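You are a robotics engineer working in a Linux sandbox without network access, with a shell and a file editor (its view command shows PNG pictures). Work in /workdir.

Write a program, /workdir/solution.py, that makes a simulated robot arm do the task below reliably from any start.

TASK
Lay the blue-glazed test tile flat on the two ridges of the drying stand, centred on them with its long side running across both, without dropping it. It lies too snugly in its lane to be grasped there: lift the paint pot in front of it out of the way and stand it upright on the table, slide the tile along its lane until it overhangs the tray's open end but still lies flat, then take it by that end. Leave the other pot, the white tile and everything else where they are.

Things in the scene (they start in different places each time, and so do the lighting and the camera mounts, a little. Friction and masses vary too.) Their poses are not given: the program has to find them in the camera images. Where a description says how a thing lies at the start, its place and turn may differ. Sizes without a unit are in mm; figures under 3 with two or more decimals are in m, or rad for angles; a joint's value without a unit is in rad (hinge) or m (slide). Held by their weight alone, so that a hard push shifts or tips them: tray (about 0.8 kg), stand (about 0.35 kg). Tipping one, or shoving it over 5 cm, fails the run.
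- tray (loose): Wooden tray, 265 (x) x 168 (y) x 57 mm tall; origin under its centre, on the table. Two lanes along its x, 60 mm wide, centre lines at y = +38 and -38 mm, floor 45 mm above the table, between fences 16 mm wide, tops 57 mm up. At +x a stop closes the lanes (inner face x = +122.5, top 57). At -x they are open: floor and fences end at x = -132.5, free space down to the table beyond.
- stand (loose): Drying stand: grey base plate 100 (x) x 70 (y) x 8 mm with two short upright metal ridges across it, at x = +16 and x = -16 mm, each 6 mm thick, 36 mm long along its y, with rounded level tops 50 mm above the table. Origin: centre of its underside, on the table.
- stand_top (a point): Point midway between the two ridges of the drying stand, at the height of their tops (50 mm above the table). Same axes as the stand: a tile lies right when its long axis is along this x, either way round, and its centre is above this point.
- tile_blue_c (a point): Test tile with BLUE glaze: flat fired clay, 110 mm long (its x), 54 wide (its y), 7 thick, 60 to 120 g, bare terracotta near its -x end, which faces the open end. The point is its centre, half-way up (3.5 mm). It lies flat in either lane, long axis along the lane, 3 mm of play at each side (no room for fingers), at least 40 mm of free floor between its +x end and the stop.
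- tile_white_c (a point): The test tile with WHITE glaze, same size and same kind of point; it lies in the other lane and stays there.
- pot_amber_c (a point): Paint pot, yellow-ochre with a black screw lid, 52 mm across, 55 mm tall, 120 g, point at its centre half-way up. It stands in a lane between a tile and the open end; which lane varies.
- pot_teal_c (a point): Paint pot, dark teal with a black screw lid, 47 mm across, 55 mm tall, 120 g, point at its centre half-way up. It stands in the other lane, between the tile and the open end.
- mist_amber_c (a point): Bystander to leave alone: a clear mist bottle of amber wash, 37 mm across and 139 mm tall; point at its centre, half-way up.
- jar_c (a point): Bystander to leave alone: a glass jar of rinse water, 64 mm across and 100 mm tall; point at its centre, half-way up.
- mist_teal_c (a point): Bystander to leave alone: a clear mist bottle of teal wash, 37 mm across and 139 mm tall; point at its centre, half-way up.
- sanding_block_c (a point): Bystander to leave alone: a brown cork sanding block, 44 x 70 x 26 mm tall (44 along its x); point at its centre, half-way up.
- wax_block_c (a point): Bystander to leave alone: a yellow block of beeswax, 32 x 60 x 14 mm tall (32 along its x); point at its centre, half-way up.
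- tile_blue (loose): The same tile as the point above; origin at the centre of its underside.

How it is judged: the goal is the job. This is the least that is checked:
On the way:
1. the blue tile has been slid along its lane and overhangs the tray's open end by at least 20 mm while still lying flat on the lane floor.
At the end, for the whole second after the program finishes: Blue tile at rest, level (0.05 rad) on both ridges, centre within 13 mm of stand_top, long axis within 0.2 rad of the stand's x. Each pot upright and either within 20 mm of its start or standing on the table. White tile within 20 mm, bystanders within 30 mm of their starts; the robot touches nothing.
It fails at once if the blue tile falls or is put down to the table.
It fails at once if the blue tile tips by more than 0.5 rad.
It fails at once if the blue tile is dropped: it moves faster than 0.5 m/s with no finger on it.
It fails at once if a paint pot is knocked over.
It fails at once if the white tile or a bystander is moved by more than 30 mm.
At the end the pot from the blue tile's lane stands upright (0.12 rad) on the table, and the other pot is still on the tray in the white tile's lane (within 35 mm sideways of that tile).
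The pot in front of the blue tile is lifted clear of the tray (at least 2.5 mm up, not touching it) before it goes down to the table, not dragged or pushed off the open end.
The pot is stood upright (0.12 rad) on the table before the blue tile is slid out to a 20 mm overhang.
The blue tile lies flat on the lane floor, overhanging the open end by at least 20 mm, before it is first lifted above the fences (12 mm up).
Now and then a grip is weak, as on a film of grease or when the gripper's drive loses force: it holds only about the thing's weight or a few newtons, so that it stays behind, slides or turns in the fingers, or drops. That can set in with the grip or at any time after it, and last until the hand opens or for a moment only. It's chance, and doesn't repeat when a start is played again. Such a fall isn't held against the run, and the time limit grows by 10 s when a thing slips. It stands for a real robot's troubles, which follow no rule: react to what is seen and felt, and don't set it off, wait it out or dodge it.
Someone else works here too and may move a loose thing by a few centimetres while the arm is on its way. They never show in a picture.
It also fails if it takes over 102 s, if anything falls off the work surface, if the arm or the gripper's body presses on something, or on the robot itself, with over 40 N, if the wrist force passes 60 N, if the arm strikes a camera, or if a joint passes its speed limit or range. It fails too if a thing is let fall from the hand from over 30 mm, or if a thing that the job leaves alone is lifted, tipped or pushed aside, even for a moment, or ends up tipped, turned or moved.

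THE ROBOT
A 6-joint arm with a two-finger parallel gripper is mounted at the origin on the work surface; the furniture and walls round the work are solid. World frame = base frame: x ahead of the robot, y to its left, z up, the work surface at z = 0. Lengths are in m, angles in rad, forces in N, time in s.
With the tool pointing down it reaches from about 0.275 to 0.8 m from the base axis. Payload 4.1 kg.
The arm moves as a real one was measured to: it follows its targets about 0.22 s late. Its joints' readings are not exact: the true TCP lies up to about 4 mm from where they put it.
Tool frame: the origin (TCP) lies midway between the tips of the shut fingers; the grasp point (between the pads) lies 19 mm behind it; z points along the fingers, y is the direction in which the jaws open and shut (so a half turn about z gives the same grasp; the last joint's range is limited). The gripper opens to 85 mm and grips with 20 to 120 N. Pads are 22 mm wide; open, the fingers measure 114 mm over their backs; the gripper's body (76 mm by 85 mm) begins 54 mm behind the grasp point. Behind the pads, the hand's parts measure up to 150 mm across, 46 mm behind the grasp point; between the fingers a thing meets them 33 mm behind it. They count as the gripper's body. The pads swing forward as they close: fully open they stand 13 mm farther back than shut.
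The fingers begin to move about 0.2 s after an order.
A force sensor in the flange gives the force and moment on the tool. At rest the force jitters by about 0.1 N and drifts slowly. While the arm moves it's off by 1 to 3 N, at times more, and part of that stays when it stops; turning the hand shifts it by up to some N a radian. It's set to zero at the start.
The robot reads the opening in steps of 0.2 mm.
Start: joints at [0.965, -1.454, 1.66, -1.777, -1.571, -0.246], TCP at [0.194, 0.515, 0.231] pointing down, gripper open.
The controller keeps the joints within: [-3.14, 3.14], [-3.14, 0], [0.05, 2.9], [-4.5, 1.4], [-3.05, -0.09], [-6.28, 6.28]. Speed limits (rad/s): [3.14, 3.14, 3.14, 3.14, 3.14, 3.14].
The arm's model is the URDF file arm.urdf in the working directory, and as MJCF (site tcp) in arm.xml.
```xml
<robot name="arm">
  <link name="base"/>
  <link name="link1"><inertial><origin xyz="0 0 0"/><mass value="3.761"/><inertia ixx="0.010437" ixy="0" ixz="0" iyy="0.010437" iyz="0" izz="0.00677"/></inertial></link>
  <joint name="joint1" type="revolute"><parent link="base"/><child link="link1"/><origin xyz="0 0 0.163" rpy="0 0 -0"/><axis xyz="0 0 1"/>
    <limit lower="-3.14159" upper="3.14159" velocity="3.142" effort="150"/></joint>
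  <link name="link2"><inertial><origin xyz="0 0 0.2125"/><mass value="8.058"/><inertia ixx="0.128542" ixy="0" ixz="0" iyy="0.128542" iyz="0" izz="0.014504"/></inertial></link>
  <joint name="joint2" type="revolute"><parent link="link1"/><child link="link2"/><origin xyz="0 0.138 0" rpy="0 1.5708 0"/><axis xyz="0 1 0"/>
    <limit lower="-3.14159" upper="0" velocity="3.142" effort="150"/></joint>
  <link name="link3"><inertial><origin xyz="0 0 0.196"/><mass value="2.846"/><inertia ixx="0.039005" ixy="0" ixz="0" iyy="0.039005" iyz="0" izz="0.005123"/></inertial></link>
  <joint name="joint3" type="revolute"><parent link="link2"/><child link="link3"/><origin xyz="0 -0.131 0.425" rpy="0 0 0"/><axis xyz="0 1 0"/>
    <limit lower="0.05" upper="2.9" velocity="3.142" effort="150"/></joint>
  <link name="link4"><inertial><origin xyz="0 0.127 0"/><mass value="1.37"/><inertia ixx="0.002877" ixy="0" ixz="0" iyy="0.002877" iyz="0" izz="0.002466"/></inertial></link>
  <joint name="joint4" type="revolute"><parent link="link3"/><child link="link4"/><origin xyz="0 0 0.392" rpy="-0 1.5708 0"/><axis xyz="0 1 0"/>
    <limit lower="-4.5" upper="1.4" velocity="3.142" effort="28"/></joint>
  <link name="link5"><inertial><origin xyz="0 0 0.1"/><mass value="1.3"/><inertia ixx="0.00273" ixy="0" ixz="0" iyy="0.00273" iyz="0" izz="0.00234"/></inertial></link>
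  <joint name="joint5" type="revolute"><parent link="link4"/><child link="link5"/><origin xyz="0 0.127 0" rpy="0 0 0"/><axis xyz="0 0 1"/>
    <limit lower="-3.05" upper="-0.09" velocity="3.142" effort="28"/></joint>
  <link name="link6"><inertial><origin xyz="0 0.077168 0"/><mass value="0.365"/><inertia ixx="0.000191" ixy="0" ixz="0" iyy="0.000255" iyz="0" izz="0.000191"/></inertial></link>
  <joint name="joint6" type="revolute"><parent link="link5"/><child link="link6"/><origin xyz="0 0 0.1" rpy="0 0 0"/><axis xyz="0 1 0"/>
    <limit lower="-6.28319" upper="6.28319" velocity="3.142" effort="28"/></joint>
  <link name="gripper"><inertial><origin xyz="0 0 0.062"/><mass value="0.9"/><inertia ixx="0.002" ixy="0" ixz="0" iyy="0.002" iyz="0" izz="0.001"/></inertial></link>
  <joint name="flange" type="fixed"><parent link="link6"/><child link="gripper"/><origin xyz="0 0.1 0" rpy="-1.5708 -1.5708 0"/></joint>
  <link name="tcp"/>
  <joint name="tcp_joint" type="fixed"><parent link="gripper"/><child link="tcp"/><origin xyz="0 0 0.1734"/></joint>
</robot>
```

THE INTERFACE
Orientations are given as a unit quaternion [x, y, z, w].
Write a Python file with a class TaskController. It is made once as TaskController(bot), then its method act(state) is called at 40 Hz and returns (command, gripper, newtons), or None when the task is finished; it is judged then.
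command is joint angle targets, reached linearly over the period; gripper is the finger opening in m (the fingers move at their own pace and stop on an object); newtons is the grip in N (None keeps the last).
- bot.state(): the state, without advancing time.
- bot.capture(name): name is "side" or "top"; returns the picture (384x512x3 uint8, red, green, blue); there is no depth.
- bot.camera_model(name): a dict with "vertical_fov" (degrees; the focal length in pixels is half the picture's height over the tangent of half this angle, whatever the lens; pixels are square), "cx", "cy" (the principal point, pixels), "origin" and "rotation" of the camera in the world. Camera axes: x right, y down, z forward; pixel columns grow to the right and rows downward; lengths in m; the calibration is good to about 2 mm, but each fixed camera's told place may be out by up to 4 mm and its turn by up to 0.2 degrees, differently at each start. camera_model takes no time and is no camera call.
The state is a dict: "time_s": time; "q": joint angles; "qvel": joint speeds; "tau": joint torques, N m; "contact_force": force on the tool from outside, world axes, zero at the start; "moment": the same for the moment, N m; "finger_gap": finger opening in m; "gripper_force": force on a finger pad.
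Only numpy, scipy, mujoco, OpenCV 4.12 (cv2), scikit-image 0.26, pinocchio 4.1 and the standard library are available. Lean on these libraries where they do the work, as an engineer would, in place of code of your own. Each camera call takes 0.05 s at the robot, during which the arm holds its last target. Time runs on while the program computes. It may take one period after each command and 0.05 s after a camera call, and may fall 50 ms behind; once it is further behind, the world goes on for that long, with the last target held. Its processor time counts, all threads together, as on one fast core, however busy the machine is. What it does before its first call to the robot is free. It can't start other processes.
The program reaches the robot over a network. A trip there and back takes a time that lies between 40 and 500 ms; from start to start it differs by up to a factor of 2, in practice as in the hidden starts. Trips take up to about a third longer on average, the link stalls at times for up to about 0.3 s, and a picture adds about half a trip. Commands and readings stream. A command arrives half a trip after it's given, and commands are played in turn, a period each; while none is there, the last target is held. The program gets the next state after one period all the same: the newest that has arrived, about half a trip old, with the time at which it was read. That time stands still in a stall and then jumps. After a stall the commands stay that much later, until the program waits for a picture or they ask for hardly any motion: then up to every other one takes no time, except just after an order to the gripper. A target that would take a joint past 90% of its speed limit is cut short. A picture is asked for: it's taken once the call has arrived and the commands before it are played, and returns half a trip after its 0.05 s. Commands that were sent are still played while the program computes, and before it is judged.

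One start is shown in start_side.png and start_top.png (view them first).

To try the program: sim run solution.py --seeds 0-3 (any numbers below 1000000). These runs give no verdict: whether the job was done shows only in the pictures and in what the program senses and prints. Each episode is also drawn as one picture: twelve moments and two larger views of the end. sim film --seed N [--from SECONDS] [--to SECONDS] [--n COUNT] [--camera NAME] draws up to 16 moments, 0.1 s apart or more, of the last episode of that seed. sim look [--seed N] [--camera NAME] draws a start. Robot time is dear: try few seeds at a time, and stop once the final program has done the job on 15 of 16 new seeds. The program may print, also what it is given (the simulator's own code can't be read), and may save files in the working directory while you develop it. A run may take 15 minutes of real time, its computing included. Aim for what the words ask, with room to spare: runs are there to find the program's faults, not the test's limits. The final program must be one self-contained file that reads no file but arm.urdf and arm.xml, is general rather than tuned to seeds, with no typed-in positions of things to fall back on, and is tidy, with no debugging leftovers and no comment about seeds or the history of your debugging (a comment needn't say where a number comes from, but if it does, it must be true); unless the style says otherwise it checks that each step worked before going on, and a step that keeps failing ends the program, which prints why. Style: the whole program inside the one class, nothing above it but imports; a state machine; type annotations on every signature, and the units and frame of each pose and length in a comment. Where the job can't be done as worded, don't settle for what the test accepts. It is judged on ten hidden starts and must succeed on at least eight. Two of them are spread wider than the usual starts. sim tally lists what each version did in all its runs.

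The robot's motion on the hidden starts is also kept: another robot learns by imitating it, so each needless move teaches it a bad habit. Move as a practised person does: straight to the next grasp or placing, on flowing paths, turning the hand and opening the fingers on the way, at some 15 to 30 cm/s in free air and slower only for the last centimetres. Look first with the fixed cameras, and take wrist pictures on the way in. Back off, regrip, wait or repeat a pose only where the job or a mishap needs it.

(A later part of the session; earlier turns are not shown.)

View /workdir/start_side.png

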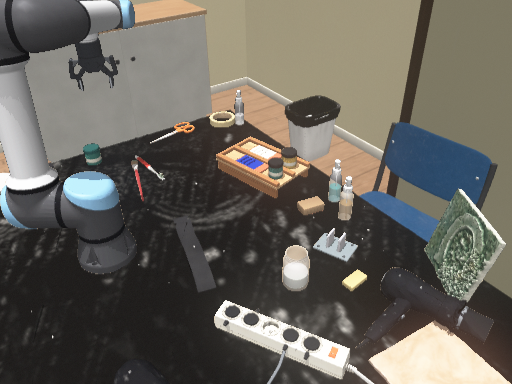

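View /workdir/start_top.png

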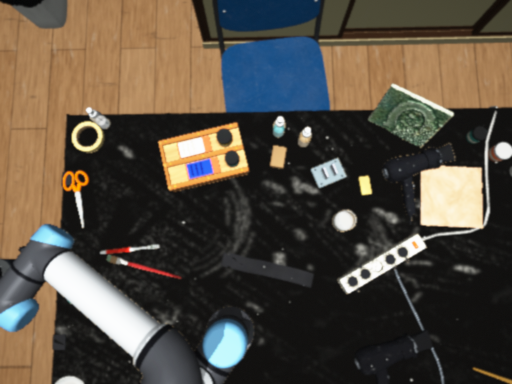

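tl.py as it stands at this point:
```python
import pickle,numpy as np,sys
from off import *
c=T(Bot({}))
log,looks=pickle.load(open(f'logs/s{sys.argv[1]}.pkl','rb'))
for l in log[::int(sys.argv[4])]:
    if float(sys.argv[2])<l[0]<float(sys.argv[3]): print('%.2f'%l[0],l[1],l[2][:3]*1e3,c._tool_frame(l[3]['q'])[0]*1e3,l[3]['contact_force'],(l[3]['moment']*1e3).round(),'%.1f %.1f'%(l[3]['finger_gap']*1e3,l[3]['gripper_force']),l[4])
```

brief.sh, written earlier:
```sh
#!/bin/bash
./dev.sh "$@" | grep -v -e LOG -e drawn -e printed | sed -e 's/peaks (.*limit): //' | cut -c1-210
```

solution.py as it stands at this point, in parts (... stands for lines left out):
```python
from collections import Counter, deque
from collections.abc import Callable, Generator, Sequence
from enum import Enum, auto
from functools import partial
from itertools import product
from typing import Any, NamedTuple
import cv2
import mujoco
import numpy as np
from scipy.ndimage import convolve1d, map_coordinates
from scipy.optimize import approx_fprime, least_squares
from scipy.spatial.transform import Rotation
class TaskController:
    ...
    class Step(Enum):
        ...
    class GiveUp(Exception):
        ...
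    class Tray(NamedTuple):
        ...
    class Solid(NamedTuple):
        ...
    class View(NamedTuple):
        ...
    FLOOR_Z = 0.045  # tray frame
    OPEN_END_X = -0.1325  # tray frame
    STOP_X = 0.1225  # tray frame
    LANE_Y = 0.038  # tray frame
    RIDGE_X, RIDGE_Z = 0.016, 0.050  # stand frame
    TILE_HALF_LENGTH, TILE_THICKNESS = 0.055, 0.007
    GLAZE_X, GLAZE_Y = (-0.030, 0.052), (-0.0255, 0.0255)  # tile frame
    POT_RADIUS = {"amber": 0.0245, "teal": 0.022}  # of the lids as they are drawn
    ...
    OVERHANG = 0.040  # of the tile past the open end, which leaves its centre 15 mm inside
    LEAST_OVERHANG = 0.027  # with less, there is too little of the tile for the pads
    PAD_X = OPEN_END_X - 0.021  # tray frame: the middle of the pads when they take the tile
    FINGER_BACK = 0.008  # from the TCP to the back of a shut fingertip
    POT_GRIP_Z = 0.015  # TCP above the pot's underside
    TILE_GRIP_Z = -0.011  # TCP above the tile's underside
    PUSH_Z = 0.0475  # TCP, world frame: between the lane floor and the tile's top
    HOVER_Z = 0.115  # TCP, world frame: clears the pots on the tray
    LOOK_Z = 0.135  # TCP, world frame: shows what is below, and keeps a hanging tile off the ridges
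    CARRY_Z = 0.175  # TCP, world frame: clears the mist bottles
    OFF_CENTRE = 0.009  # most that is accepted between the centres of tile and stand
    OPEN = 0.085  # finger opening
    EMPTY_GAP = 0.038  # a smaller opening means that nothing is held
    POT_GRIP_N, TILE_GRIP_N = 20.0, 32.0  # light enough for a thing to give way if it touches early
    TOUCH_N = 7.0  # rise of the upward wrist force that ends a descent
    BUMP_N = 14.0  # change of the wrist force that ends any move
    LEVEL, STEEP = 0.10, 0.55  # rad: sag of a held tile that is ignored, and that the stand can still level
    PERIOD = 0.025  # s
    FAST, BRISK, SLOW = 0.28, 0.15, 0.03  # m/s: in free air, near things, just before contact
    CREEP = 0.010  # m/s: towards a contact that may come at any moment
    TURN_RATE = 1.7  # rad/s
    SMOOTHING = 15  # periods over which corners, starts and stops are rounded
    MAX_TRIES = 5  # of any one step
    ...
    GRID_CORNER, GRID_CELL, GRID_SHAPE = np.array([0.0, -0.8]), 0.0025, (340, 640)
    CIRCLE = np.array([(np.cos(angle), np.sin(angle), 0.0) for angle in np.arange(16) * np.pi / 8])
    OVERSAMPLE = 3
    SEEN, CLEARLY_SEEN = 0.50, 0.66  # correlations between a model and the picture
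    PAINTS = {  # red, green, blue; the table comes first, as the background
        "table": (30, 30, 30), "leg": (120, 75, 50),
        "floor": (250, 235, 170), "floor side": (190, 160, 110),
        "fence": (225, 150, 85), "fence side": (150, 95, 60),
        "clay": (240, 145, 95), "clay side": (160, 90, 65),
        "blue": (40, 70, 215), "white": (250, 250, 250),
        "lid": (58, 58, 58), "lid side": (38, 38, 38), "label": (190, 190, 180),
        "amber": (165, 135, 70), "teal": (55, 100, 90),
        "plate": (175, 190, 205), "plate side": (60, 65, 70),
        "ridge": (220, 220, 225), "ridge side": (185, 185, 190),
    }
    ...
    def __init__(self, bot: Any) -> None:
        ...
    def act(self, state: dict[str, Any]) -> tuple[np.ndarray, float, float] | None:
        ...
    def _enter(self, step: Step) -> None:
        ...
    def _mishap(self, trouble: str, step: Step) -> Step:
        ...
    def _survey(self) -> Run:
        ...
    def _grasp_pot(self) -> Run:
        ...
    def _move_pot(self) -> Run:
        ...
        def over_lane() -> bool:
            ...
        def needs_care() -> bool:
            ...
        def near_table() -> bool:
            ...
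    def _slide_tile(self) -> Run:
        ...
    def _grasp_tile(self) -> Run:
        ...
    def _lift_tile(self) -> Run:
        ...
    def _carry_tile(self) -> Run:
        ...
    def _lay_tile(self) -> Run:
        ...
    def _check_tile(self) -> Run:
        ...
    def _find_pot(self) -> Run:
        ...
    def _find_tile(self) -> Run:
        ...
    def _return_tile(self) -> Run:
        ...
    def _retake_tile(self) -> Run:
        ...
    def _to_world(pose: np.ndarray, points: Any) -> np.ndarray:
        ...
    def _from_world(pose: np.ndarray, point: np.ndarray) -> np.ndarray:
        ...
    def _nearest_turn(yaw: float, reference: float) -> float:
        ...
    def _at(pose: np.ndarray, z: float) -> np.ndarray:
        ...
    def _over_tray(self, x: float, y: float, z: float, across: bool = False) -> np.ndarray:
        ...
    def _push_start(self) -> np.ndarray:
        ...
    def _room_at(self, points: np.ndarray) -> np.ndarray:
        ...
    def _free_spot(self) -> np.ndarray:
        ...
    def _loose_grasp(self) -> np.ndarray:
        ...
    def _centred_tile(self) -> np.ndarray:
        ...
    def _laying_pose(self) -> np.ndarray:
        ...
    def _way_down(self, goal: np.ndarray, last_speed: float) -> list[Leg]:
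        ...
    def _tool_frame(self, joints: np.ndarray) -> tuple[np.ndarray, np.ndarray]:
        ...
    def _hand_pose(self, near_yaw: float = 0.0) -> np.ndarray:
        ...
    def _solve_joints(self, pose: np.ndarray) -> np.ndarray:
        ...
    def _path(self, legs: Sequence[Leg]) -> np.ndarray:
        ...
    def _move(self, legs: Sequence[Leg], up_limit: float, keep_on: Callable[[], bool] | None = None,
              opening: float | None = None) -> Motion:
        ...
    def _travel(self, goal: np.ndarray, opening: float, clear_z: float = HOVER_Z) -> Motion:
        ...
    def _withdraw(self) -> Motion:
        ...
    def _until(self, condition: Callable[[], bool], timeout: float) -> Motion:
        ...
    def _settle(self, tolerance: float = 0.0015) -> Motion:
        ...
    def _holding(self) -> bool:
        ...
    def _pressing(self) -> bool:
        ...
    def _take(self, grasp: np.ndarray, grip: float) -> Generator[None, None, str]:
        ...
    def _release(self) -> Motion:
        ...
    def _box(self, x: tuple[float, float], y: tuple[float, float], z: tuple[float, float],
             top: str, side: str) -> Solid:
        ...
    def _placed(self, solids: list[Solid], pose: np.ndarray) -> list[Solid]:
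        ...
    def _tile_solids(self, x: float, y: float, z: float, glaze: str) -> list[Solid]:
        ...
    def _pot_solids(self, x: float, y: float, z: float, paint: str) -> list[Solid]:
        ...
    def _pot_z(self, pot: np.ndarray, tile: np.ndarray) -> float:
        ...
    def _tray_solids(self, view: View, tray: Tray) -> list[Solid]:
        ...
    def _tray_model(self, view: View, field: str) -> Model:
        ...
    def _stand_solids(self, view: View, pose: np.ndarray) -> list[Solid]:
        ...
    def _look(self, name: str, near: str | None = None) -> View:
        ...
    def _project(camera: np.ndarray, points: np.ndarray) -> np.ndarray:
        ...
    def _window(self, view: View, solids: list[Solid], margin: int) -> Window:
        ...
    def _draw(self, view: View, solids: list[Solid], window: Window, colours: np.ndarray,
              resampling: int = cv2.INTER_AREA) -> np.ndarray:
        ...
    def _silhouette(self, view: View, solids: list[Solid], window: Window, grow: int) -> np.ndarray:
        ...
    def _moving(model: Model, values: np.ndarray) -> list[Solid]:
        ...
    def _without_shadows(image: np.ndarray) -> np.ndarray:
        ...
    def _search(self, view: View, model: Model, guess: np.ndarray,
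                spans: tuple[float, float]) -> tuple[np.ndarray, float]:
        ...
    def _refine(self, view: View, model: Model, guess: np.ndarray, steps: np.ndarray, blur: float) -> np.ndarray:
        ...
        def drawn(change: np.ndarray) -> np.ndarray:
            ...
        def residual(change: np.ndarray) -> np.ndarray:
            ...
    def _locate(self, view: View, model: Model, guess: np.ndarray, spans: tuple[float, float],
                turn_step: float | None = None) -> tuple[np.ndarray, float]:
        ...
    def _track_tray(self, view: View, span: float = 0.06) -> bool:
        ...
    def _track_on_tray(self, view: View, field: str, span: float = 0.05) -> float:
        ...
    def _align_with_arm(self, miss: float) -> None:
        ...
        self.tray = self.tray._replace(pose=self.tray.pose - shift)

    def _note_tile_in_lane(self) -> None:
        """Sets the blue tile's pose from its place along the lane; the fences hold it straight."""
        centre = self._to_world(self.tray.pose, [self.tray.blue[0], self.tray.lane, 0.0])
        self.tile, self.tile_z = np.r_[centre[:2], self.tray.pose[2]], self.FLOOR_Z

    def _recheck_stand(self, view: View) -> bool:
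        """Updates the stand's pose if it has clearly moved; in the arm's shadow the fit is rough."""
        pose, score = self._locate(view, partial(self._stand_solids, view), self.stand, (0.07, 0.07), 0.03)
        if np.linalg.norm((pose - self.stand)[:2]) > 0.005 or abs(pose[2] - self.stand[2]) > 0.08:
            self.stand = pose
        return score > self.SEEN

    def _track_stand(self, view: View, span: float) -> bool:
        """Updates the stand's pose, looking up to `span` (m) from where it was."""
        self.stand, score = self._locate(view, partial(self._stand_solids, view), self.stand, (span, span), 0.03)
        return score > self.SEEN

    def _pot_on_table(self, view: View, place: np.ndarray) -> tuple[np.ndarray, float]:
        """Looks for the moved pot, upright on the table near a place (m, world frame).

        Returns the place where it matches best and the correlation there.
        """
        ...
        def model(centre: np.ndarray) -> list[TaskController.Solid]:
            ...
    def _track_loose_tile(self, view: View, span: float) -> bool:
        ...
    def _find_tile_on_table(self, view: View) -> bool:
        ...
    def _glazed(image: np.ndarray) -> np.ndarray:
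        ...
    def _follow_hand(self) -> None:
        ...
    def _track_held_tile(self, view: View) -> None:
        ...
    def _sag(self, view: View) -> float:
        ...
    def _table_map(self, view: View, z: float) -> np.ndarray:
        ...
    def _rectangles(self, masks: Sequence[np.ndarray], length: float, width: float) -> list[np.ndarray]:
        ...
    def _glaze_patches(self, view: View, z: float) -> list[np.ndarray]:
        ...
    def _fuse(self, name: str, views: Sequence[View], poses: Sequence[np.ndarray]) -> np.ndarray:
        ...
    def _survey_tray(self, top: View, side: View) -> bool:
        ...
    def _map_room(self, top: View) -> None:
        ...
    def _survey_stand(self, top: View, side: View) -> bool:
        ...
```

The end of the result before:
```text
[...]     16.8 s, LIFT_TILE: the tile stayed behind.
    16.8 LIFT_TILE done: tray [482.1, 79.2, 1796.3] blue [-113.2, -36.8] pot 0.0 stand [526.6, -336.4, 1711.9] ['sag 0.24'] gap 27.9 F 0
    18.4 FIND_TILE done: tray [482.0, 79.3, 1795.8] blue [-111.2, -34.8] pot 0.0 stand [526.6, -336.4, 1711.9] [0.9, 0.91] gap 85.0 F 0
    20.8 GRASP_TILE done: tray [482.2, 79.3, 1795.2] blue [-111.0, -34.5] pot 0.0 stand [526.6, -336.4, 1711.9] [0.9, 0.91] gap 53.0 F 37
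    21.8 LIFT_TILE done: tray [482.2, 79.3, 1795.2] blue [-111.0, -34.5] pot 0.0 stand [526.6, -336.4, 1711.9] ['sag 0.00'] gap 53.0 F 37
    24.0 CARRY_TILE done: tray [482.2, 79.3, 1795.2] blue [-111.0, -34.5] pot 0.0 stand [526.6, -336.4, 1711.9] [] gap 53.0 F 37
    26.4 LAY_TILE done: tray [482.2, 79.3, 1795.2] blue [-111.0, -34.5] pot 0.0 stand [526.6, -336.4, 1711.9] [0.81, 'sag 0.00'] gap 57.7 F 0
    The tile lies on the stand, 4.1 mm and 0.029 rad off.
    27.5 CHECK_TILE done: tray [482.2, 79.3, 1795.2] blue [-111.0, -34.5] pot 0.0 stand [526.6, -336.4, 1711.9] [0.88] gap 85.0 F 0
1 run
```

```bash
cd /workdir && python - <<'P'
s=open('solution.py').read()
a=s.index("    def _recheck_stand"); b=s.index("    def _track_stand")
s=s[:a]+'''    def _recheck_stand(self, view: View) -> bool:
        """Updates the stand's pose if it has clearly moved; in the arm's shadow the fit is rough.

        A faint match is accepted if it is where the stand is known to be.
        """
        model = partial(self._stand_solids, view)
        pose, score = self._locate(view, model, self.stand, (0.07, 0.07), 0.03)
        if np.linalg.norm((pose - self.stand)[:2]) > 0.005 or abs(pose[2] - self.stand[2]) > 0.08:
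            self.stand = pose
        return score > self.SEEN or self._search(view, model, self.stand, (0.006, 0.006))[1] > max(0.9 * score, 0.3)

'''+s[b:]
open('solution.py','w').write(s)
P
awk 'length>120' solution.py; for c in $(grep -oE '\b[A-Z][A-Z_]{2,}\b' solution.py | sort -u); do n=$(grep -cE "\b$c\b" solution.py); [ $n -lt 2 ] && echo once $c; done; for c in $(grep -oE 'def _[a-z_]+' solution.py | cut -c5-); do n=$(grep -cE "\b$c\b" solution.py); [ $n -lt 2 ] && echo once $c; done; sim run solution.py --seeds 200-207
```

```text
once BORDER_CONSTANT
once BORDER_REPLICATE
once CHAIN_APPROX_SIMPLE
once FILLED
once INTER_AREA
once INTER_LINEAR
once INTER_NEAREST_EXACT
once RETR_EXTERNAL
once TM_CCOEFF_NORMED
once TM_CCORR
once WARP_INVERSE_MAP
once __init__
once _grasp_pot
once _move_pot
once _slide_tile
once _grasp_tile
once _lift_tile
once _carry_tile
once _lay_tile
once _check_tile
once _find_pot
once _find_tile
once _return_tile
once _retake_tile
seed 200: ran (23.59 s, 0.59 s of it while the program computed)
  peaks (forces smoothed over 0.04 s; joint_speed as a share of its limit): {'wrist_N': 3.62, 'joint_speed': 0.61}
  printed:
    The tile lies on the stand, 1.3 mm and 0.051 rad off.
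seed 201: ran (22.67 s, 0.52 s of it while the program computed)
  peaks (forces smoothed over 0.04 s; joint_speed as a share of its limit): {'wrist_N': 4.0, 'joint_speed': 0.47}
  printed:
    The tile lies on the stand, 2.4 mm and 0.006 rad off.
seed 202: ran (24.83 s, 0.61 s of it while the program computed)
  peaks (forces smoothed over 0.04 s; joint_speed as a share of its limit): {'wrist_N': 3.86, 'joint_speed': 0.47}
  printed:
    The tile lies on the stand, 2.4 mm and 0.012 rad off.
seed 203: ran (23.99 s, 0.57 s of it while the program computed)
  peaks (forces smoothed over 0.04 s; joint_speed as a share of its limit): {'wrist_N': 6.29, 'joint_speed': 0.61}
  printed:
    The tile lies on the stand, 3.9 mm and 0.065 rad off.
seed 204: ran (23.33 s, 0.54 s of it while the program computed)
  peaks (forces smoothed over 0.04 s; joint_speed as a share of its limit): {'wrist_N': 4.75, 'joint_speed': 0.62}
  printed:
    The tile lies on the stand, 2.3 mm and 0.061 rad off.
seed 205: ran (23.73 s, 0.45 s of it while the program computed)
  peaks (forces smoothed over 0.04 s; joint_speed as a share of its limit): {'wrist_N': 4.24, 'joint_speed': 0.62}
  printed:
    The tile lies on the stand, 1.4 mm and 0.004 rad off.
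seed 206: ran (23.66 s, 0.5 s of it while the program computed)
  peaks (forces smoothed over 0.04 s; joint_speed as a share of its limit): {'wrist_N': 5.76, 'joint_speed': 0.61}
  printed:
    The tile lies on the stand, 1.6 mm and 0.008 rad off.
seed 207: ran (45.52 s, 0.87 s of it while the program computed)
  peaks (forces smoothed over 0.04 s; joint_speed as a share of its limit): {'wrist_N': 6.86, 'joint_speed': 0.44}
  printed:
    16.6 s, LIFT_TILE: the tile stayed behind.
    24.7 s, LIFT_TILE: the grip gave way (sag 0.15 rad), so the tile was put back.
    33.1 s, LIFT_TILE: the grip gave way (sag 0.15 rad), so the tile was put back.
    The tile lies on the stand, 3.1 mm and 0.028 rad off.
seed 200 drawn, picture: /workdir/pics/film_83_200.png
seed 201 drawn, picture: /workdir/pics/film_83_201.png
seed 202 drawn, picture: /workdir/pics/film_83_202.png
seed 203 drawn, picture: /workdir/pics/film_83_203.png
seed 204 drawn, picture: /workdir/pics/film_83_204.png
seed 205 drawn, picture: /workdir/pics/film_83_205.png
seed 206 drawn, picture: /workdir/pics/film_83_206.png
seed 207 drawn, picture: /workdir/pics/film_83_207.png
8 run
```

View /workdir/pics/film_83_207.png

```bash
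cd /workdir && sim film --seed 207 --from 14.5 --to 41 --n 16 --camera side
```

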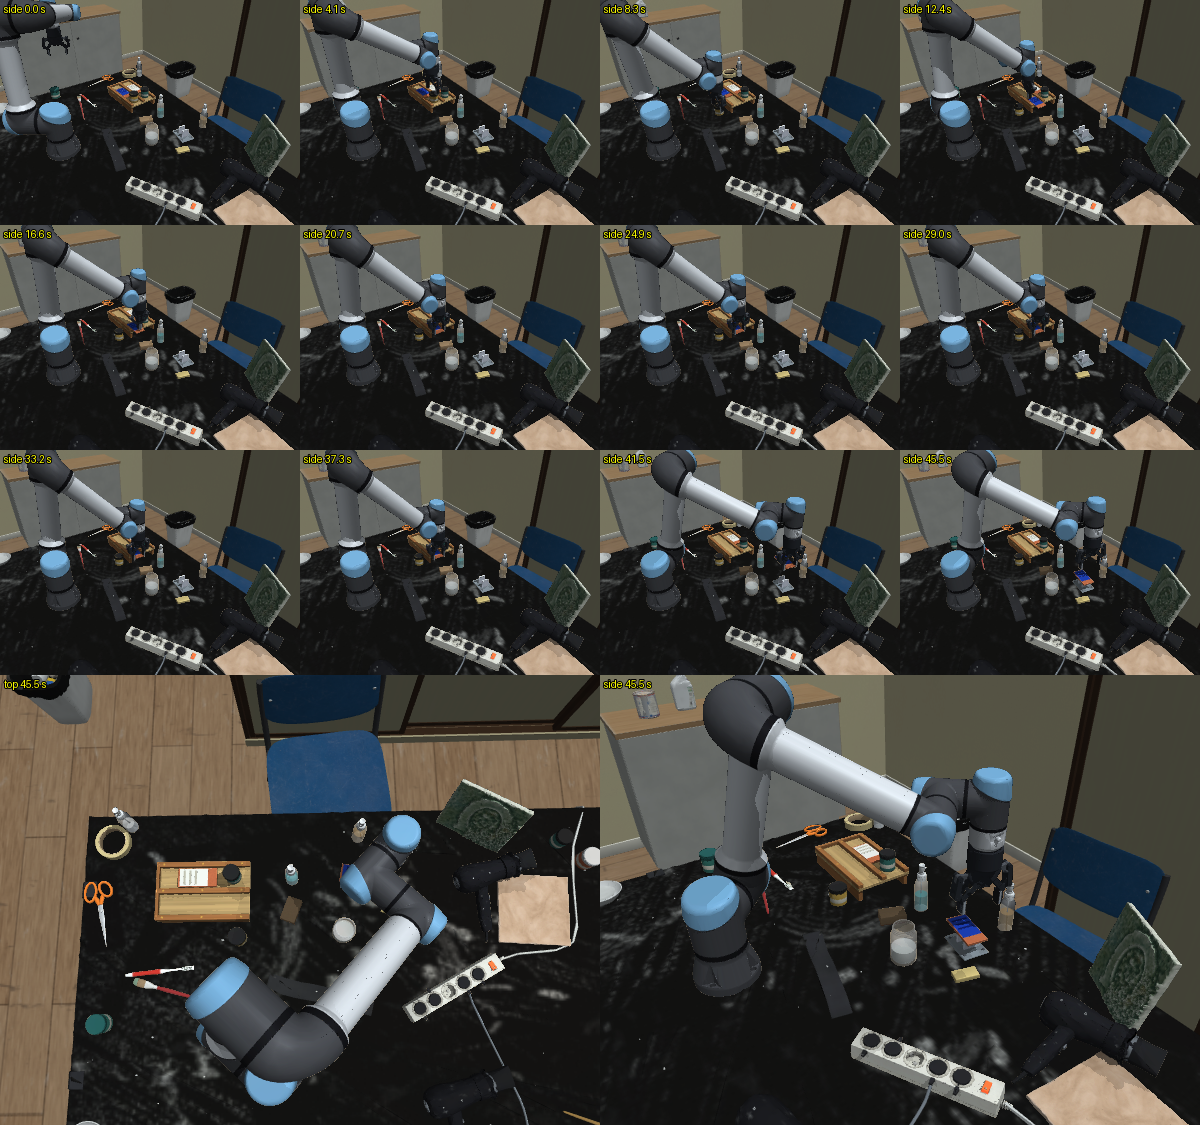

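```text
picture: /workdir/pics/part_3_207.png
```

```bash
cd /workdir && sim film --seed 207 --from 21.3 --to 22.5 --n 4 --camera side; sim film --seed 207 --from 21.8 --to 38.6 --n 3 --camera side
```

View /workdir/pics/part_3_207.png

```text
picture: /workdir/pics/part_4_207.png
picture: /workdir/pics/part_5_207.png
```

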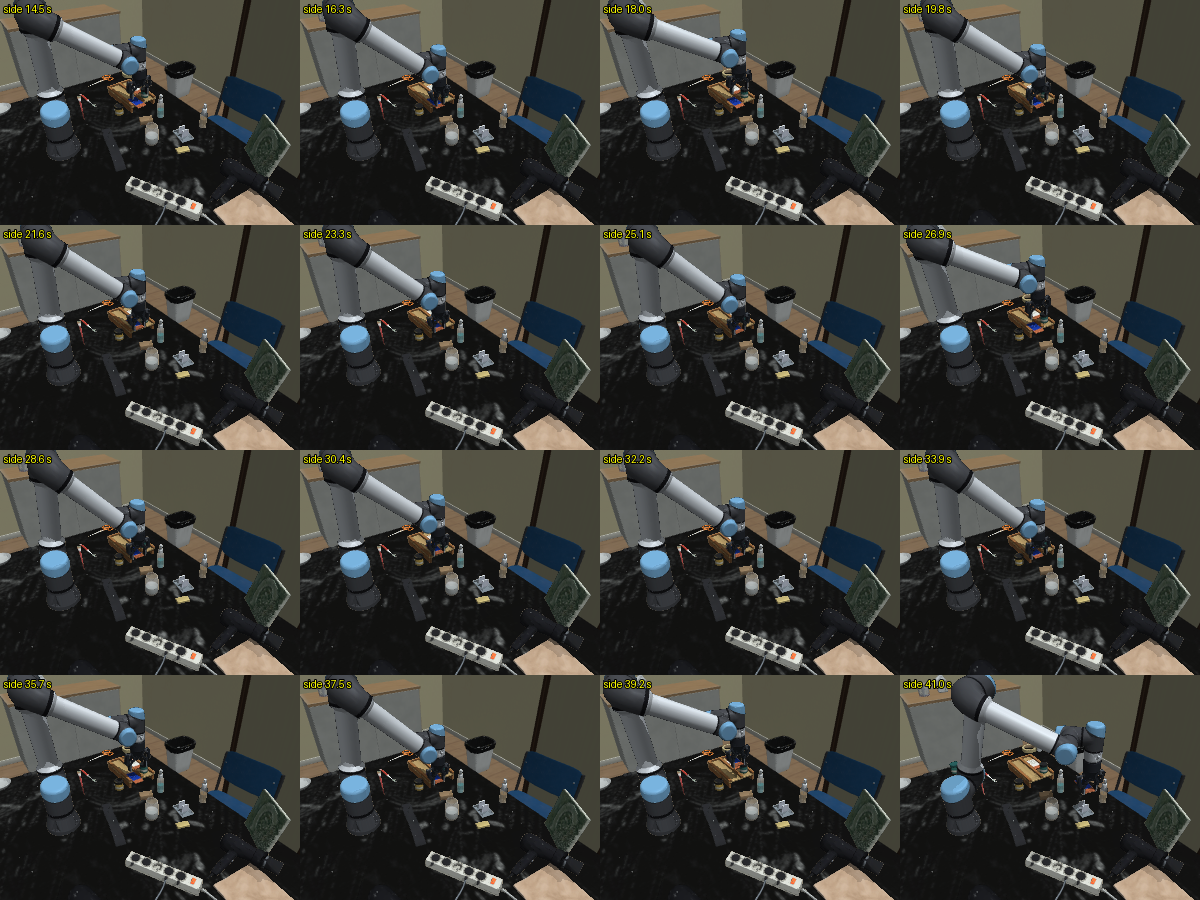

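```bash
cd /workdir && ./brief.sh 207; cat looks.py
```

View /workdir/pics/part_4_207.png

```text
seed 207: ran (23.95 s, 0.62 s of it while the program computed)
  {'wrist_N': 17.51, 'joint_speed': 0.44}
    0.5 SURVEY done: tray [481.4, 203.4, 1622.5] blue [14.9, 38.8] pot [-92.1, 41.5] stand [514.3, -238.1, 1405.7] 0.038 gap 85.4 F 0
    5.0 GRASP_POT done: tray [481.1, 203.4, 1619.6] blue [14.9, 38.8] pot [-91.1, 40.4] stand [514.3, -238.1, 1405.7] [0.8, 0.84] gap 49.2 F 20
    7.7 MOVE_POT done: tray [481.1, 203.4, 1619.6] blue [14.9, 38.8] pot 0.0 stand [514.3, -238.1, 1405.7] [] gap 52.8 F 0
    12.0 SLIDE_TILE done: tray [481.1, 203.4, 1619.6] blue [-117.5, 38.0] pot 0.0 stand [514.3, -238.1, 1405.7] [0.91, 0.95, 0.83] gap -0.0 F 0
    15.5 GRASP_TILE done: tray [481.2, 204.0, 1616.8] blue [-117.2, 38.0] pot 0.0 stand [514.3, -238.1, 1405.7] [0.75, 0.9] gap 53.7 F 33
    16.6 LIFT_TILE done: tray [481.2, 204.0, 1616.8] blue [-117.2, 38.0] pot 0.0 stand [514.3, -238.1, 1405.7] ['sag 0.09'] gap 53.7 F 33
    18.8 CARRY_TILE done: tray [481.2, 204.0, 1616.8] blue [-117.2, 38.0] pot 0.0 stand [514.3, -238.1, 1405.7] [] gap 52.8 F 44
    21.4 LAY_TILE done: tray [481.2, 204.0, 1616.8] blue [-117.2, 38.0] pot 0.0 stand [514.3, -238.1, 1405.7] [0.86, 'sag 0.03'] gap 56.2 F 0
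    The tile lies on the stand, 8.6 mm and 0.070 rad off.
    22.6 CHECK_TILE done: tray [481.2, 204.0, 1616.8] blue [-117.2, 38.0] pot 0.0 stand [514.3, -238.1, 1405.7] [0.83] gap 85.0 F 0
1 run
import pickle,sys,cv2,numpy as np
from util import proj
rows=[]
for s in sys.argv[1:]:
    log,looks=pickle.load(open(f'logs/s{s}.pkl','rb')); row=[]
    for l in looks[2:]:
        v=l['vars']; c=proj(l['model'],np.r_[v['target'][:2],.06]).astype(int)
        im=cv2.copyMakeBorder(l['image'],60,60,60,60,0)[c[1]+10:c[1]+100,c[0]+15:c[0]+105]
        im=cv2.resize(im,(320,320),interpolation=cv2.INTER_CUBIC); cv2.putText(im,s+' '+l['step'],(3,14),0,.5,(0,255,0)); row.append(im)
    while len(row)%6: row.append(0*im)
    rows+=[np.hstack(row[k:k+6]) for k in range(0,len(row),6)]
cv2.imwrite('a.png',np.vstack(rows)[...,::-1])
```

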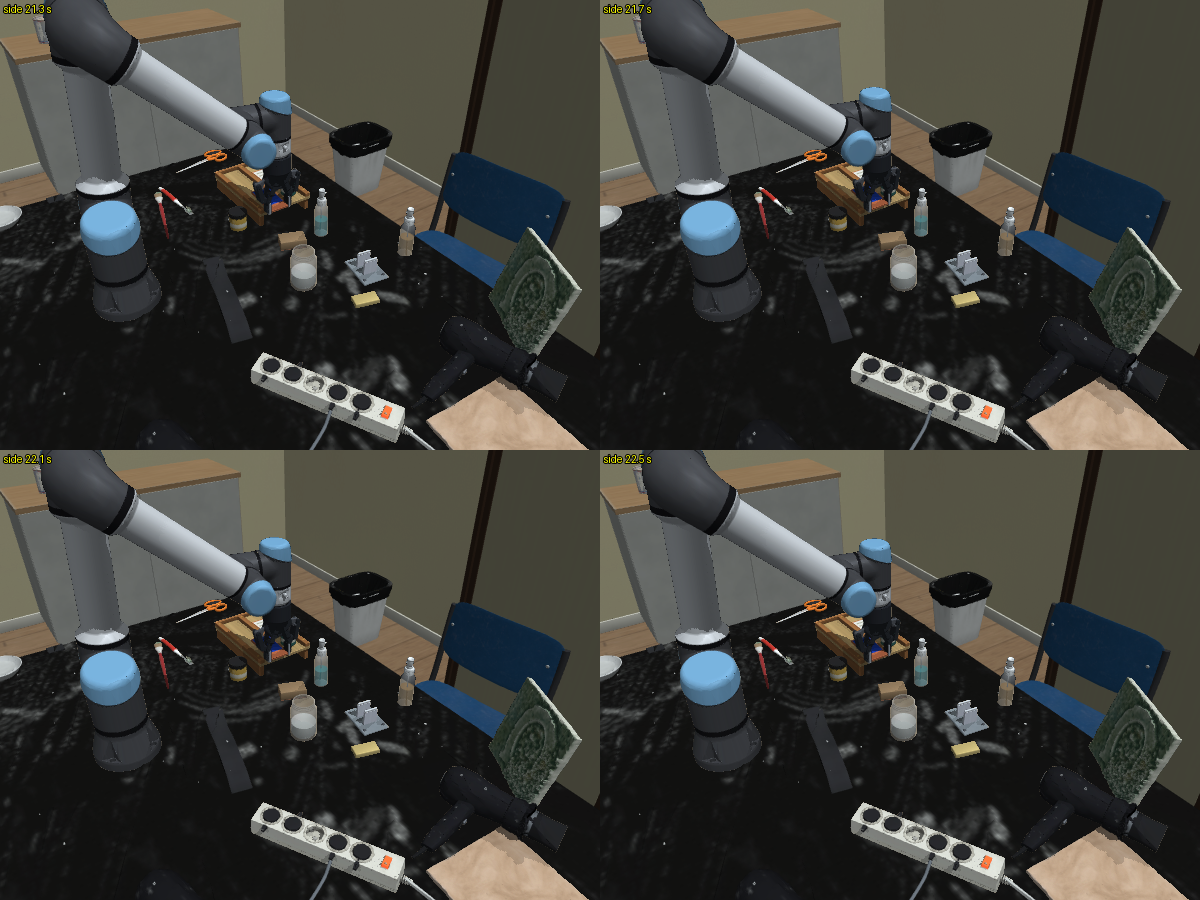

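```bash
cd /workdir && python looks.py 207; python tl.py 207 14.8 22.6 4; cat replay.py; cat t12.py | head -40
```

View /workdir/a.png

```text
14.88 GRASP_TILE [450.3  48.9  34. ] [450.5  48.9  49.3] [-2.8  0.7  0.3] [-1. 72. 39.] 85.0 0.0 0.0
14.97 GRASP_TILE [450.3  48.9  34. ] [450.4  48.9  42.1] [-3.3  0.3  0.4] [-2. 67. 41.] 85.0 0.0 0.0
15.07 GRASP_TILE [450.3  48.9  34. ] [450.3  48.9  37.8] [-3.1  0.3  0.2] [-9. 67. 30.] 85.0 0.0 0.0
15.16 GRASP_TILE [450.3  48.9  34. ] [450.3  48.9  35.9] [-3.2  0.2 -0.4] [-4. 81. 39.] 85.0 0.0 0.0
15.29 GRASP_TILE [450.3  48.9  34. ] [450.3  48.9  34.6] [-3.2  0.4 -0. ] [-11.  71.  46.] 77.3 0.0 0.0
15.39 GRASP_TILE [450.3  48.9  34. ] [450.3  48.9  34.3] [-3.   0.3  0.4] [ 4. 61. 40.] 63.5 0.1 0.0
15.48 LIFT_TILE [450.3  48.9  34.1] [450.6  48.8  34.3] [-3.4  0.3  4.8] [ 11. 113.  76.] 53.7 32.0 0.0
15.57 LIFT_TILE [450.3  48.9  35.6] [450.6  48.9  34.3] [-3.5  0.1  4.6] [-11. 107.  62.] 53.7 32.0 0.0
15.68 LIFT_TILE [450.3  48.9  41.2] [450.6  48.9  34.3] [-3.5 -0.   4.7] [ -4. 118.  66.] 53.7 32.0 0.0
15.79 LIFT_TILE [450.3  48.9  49.7] [450.5  48.9  34.4] [-3.1  0.3  3.8] [14. 15. 64.] 53.7 32.1 0.0
15.88 LIFT_TILE [450.3  48.9  57.1] [450.5  48.9  35.4] [-1.2  0.6 -0.3] [ -23. -397.    9.] 53.7 32.9 0.0
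15.99 LIFT_TILE [450.3  48.9  60.5] [450.3  48.9  38.9] [-1.3  0.5 -2. ] [ -71. -360.   10.] 53.7 33.2 0.0
16.07 LIFT_TILE [450.3  48.9  61. ] [450.3  48.9  43.4] [-1.7  0.7 -1.9] [ -66. -195.   28.] 53.7 33.2 0.0
16.18 LIFT_TILE [450.3  48.9  61. ] [450.3  48.9  49.6] [-3.1  0.5 -1.9] [-50.  86.  38.] 53.7 33.1 0.0
16.68 CARRY_TILE [450.3  48.9  61.2] [450.3  48.9  60.8] [-3.   0.4 -1.4] [-44.  85.  47.] 53.7 33.1 0.0
16.77 CARRY_TILE [450.3  48.9  65.4] [450.2  48.9  60.9] [-3.3 -0.  -1.2] [-95. 147.  45.] 52.8 44.4 0.0
16.88 CARRY_TILE [450.3  48.9  80.3] [450.3  48.9  60.9] [-3.   0.5 -1.5] [-49.  82.  40.] 52.8 44.4 0.0
16.96 CARRY_TILE [450.3  48.9 103. ] [450.2  48.9  61.2] [-2.9  0.3 -1.7] [-51.  72.  56.] 52.8 44.4 0.0
17.07 CARRY_TILE [450.3  48.9 127. ] [450.1  48.9  63. ] [-3.   0.7 -2.6] [-51.  80.  49.] 52.8 44.4 0.0
17.17 CARRY_TILE [450.4  48.2 150.4] [450.1  48.9  70.2] [-2.6  0.8 -2.8] [-49.  78.  37.] 52.8 44.4 0.0
17.27 CARRY_TILE [451.7  40.9 168. ] [450.4  48.9  84.7] [-2.9  1.1 -2.2] [-58.  81.  42.] 52.8 44.4 0.0
17.36 CARRY_TILE [455.4  20.7 174.4] [450.9  48.8 102.4] [-3.2  0.9 -2.3] [-50.  77.  33.] 52.8 44.4 0.0
17.47 CARRY_TILE [460.2  -6.2 175. ] [451.3  48.3 126. ] [-2.7  1.5 -1.5] [17. 83. 45.] 52.8 44.4 0.0
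17.56 CARRY_TILE [465.1 -33.8 175. ] [452.   45.5 144.9] [-3.4  2.1 -0.6] [100. 101.  52.] 52.8 44.4 0.0
17.68 CARRY_TILE [470.1 -61.3 175. ] [454.1  33.3 161.9] [-2.7  1.6 -0.3] [103. 116.  50.] 52.8 44.4 0.0
17.77 CARRY_TILE [475.1 -88.9 175. ] [457.2  16.2 168.9] [-3.1  1.2 -1.6] [77. 97. 59.] 52.8 44.4 0.0
17.85 CARRY_TILE [ 480.  -116.4  175. ] [460.7  -2.9 172. ] [-2.7  1.5 -0.3] [36. 86. 50.] 52.8 44.4 0.0
17.96 CARRY_TILE [ 485. -144.  175.] [465.8 -30.5 173.9] [-3.1  2.1 -1.3] [-7. 81. 63.] 52.8 44.4 0.0
18.06 CARRY_TILE [ 489.9 -171.6  175. ] [470.6 -57.1 174.6] [-2.9  0.9 -0.3] [-35.  75.  46.] 52.8 44.4 0.0
18.17 CARRY_TILE [ 494.9 -199.1  175. ] [476.  -86.6 174.9] [-3.4  0.8 -0.9] [-15.  74.  51.] 52.8 44.4 0.0
18.27 CARRY_TILE [ 499.8 -226.7  175. ] [ 480.9 -114.   175.1] [-3.   1.4 -1. ] [-14.  85.  57.] 52.8 44.4 0.0
18.37 CARRY_TILE [ 504.5 -252.6  173.8] [ 485.8 -141.5  175.2] [-3.2  1.2 -1.8] [-35.  90.  39.] 52.8 44.4 0.0
18.45 CARRY_TILE [ 507.5 -269.2  165.9] [ 489.9 -164.4  175.2] [-3.4  1.6 -1.7] [-20.  81.  45.] 52.8 44.4 0.0
18.57 CARRY_TILE [ 508.3 -273.7  150.3] [ 495.7 -196.6  175.3] [-2.8  0.7 -1.3] [-35.  94.  36.] 52.8 44.4 0.0
18.66 CARRY_TILE [ 508.3 -273.9  138.4] [ 500.1 -221.3  174.9] [-2.6  1.2 -0.2] [-81.  70.  40.] 52.8 44.4 0.0
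18.74 CARRY_TILE [ 508.3 -273.9  135.2] [ 503.5 -241.2  172.6] [-2.6 -0.1 -0. ] [-164.   65.   37.] 52.8 44.4 0.0
18.85 LAY_TILE [ 508.3 -273.9  135. ] [ 506.3 -259.1  163.9] [-2.7 -0.2 -0.3] [-175.   56.   48.] 52.8 44.4 0.0
18.98 LAY_TILE [ 508.3 -273.9  135. ] [ 507.5 -268.7  149.9] [-3.4  1.  -1. ] [-87.  71.  70.] 52.8 44.4 0.0
19.07 LAY_TILE [ 508.3 -273.9  135. ] [ 507.9 -271.6  142.5] [-3.3  0.3 -1.4] [-67.  91.  42.] 52.8 44.4 0.0
19.51 LAY_TILE [ 508.  -274.   134.2] [ 508.3 -273.9  135.1] [-3.   0.9 -0.4] [-38.  83.  42.] 52.8 44.4 0.0
19.61 LAY_TILE [ 506.1 -274.6  129. ] [ 508.3 -273.9  135. ] [-2.8  0.4 -0.7] [-39.  78.  41.] 52.8 44.4 0.0
19.70 LAY_TILE [ 502.9 -275.7  117.2] [ 508.3 -273.9  134.9] [-2.8  0.6 -0.5] [-34.  80.  37.] 52.8 44.4 0.0
19.79 LAY_TILE [ 501.1 -276.2  102.7] [ 508.1 -274.   134.4] [-2.8  0.7 -0.3] [-19.  71.  52.] 52.8 44.4 0.0
19.90 LAY_TILE [ 500.9 -276.3   87.7] [ 507.1 -274.3  131.6] [-2.5  1.1 -0. ] [-15.  54.  43.] 52.8 44.4 0.0
20.00 LAY_TILE [ 500.9 -276.3   72.8] [ 505.4 -275.   125.4] [-2.7  1.6 -0. ] [-26.  78.  39.] 52.8 44.4 0.0
20.10 LAY_TILE [ 500.9 -276.3   59.2] [ 503.5 -275.7  115.6] [-3.3  0.9 -0.4] [-26.  99.  36.] 52.8 44.4 0.0
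20.20 LAY_TILE [ 500.9 -276.3   50.5] [ 502.2 -276.2  103. ] [-2.9  0.8 -0.6] [-36. 104.  46.] 52.8 44.4 0.0
20.30 LAY_TILE [ 500.9 -276.3   46.4] [ 501.6 -276.4   89.1] [-2.3  1.9 -0.3] [-23.  85.  35.] 52.8 44.4 0.0
20.41 LAY_TILE [ 500.9 -276.3   43.4] [ 501.3 -276.5   74. ] [-2.5  0.6 -1. ] [-32.  80.  35.] 52.8 44.4 0.0
20.50 LAY_TILE [ 500.9 -276.3   40.7] [ 501.  -276.4   63. ] [-3.5  0.5 -1.7] [-35.  77.  27.] 52.8 44.4 0.0
20.60 LAY_TILE [ 500.9 -276.3   39.3] [ 500.9 -276.3   54.4] [-2.9  1.  -1. ] [-17.  83.  42.] 52.8 44.4 0.0
20.69 LAY_TILE [ 500.9 -276.3   39. ] [ 500.9 -276.3   49.2] [-2.8  0.8 -1.1] [-17.  61.  36.] 52.8 44.4 0.0
20.80 LAY_TILE [ 500.9 -276.3   39. ] [ 500.8 -276.3   44.7] [-3.  1. -1.] [-19.  78.  38.] 52.8 44.4 0.0
20.90 LAY_TILE [ 500.9 -276.3   39. ] [ 500.8 -276.3   41.9] [-2.6  1.1 -0.7] [-31.  82.  36.] 52.8 44.4 0.0
21.00 LAY_TILE [ 500.9 -276.3   39. ] [ 500.9 -276.4   40.6] [-6.3  2.5 10.2] [709. 899. 135.] 52.8 45.4 0.0
21.09 LAY_TILE [ 500.9 -276.3   39. ] [ 501.1 -276.5   40.3] [-7.8  3.4 14.1] [1020. 1220.  179.] 52.8 45.7 0.085
21.20 LAY_TILE [ 500.9 -276.3   39. ] [ 501.2 -276.6   40.1] [-8.1  3.4 16.4] [1130. 1315.  204.] 52.8 45.9 0.085
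21.29 LAY_TILE [ 500.9 -276.3   39. ] [ 501.2 -276.6   40.1] [-8.4  3.5 17. ] [1211. 1405.  210.] 52.8 46.0 0.085
21.40 LAY_TILE [ 500.9 -276.3   39. ] [ 501.2 -276.6   40.1] [-4.6  1.8 13.5] [551. 416.  88.] 53.5 25.6 0.085
21.49 CHECK_TILE [ 500.9 -276.3   40.2] [ 500.9 -276.4   39.2] [-3.   0.7  0.4] [ 5. 85. 38.] 65.8 0.0 0.085
21.60 CHECK_TILE [ 500.9 -276.3   48.5] [ 500.9 -276.3   39. ] [-2.9  1.   0.1] [ 7. 66. 31.] 80.5 0.0 0.085
21.69 CHECK_TILE [ 500.9 -276.3   66.7] [ 500.9 -276.3   39. ] [-2.8  0.8  0.2] [-11.  70.  27.] 85.0 0.0 0.085
21.80 CHECK_TILE [ 500.9 -276.3   88.5] [ 500.8 -276.3   39.8] [-2.6  0.5 -0.5] [-18.  79.  28.] 85.0 0.0 0.085
21.90 CHECK_TILE [ 500.9 -276.3  110.1] [ 500.7 -276.2   44.4] [-3.6  0.8 -1.1] [-6. 91. 34.] 85.0 0.0 0.085
22.01 CHECK_TILE [ 500.9 -276.3  127.2] [ 500.8 -276.3   56.9] [-3.1  1.1 -2.3] [ 0. 92. 42.] 85.0 0.0 0.085
22.09 CHECK_TILE [ 500.9 -276.3  134.2] [ 501.1 -276.5   70.2] [-3.3  1.1 -1.5] [ -6. 100.  62.] 85.0 0.0 0.085
22.19 CHECK_TILE [ 500.9 -276.3  135. ] [ 501.2 -276.6   88.1] [-3.5  0.7 -0.3] [-18.  80.  33.] 85.0 0.0 0.085
22.30 DONE [ 500.9 -276.3  135. ] [ 501.4 -276.8  107.7] [-3.1  1.1 -0.2] [ 2. 73. 42.] 85.0 0.0 0.085
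from off import *
import pickle
def views(seed,steps=None):
    log,looks=pickle.load(open(f'logs/s{seed}.pkl','rb'))
    for l in looks:
        if steps and l['step'] not in steps: continue
        b=Bot({l['name']:l['image'],l['name']+'_m':l['model']}); c=D(b); c.sc=[]
        c.__dict__.update(l['vars']); b.st=l['vars']['state']
        if hasattr(c,'tray'): c.tray=T.Tray(*c.tray)
        yield l['step'],c,c._look(l['name'],l['near'])
from replay import *
import glob
class D2(D):
    def _locate(s,v,m,g,*a):
        r=super()._locate(v,m,g,*a); s.d=(r[0]-g)*1e3; return r
for f in sorted(glob.glob('logs/s*.pkl')):
    for st,c,v in views(f[6:-4],['CHECK_TILE']):
        c.__class__=D2
        if c._track_loose_tile(v,.03): c._recheck_stand(v,c._placed(c._tile_solids(0,0,.05,'blue'),c.tile)); print(f,c.d,c.sc)
```

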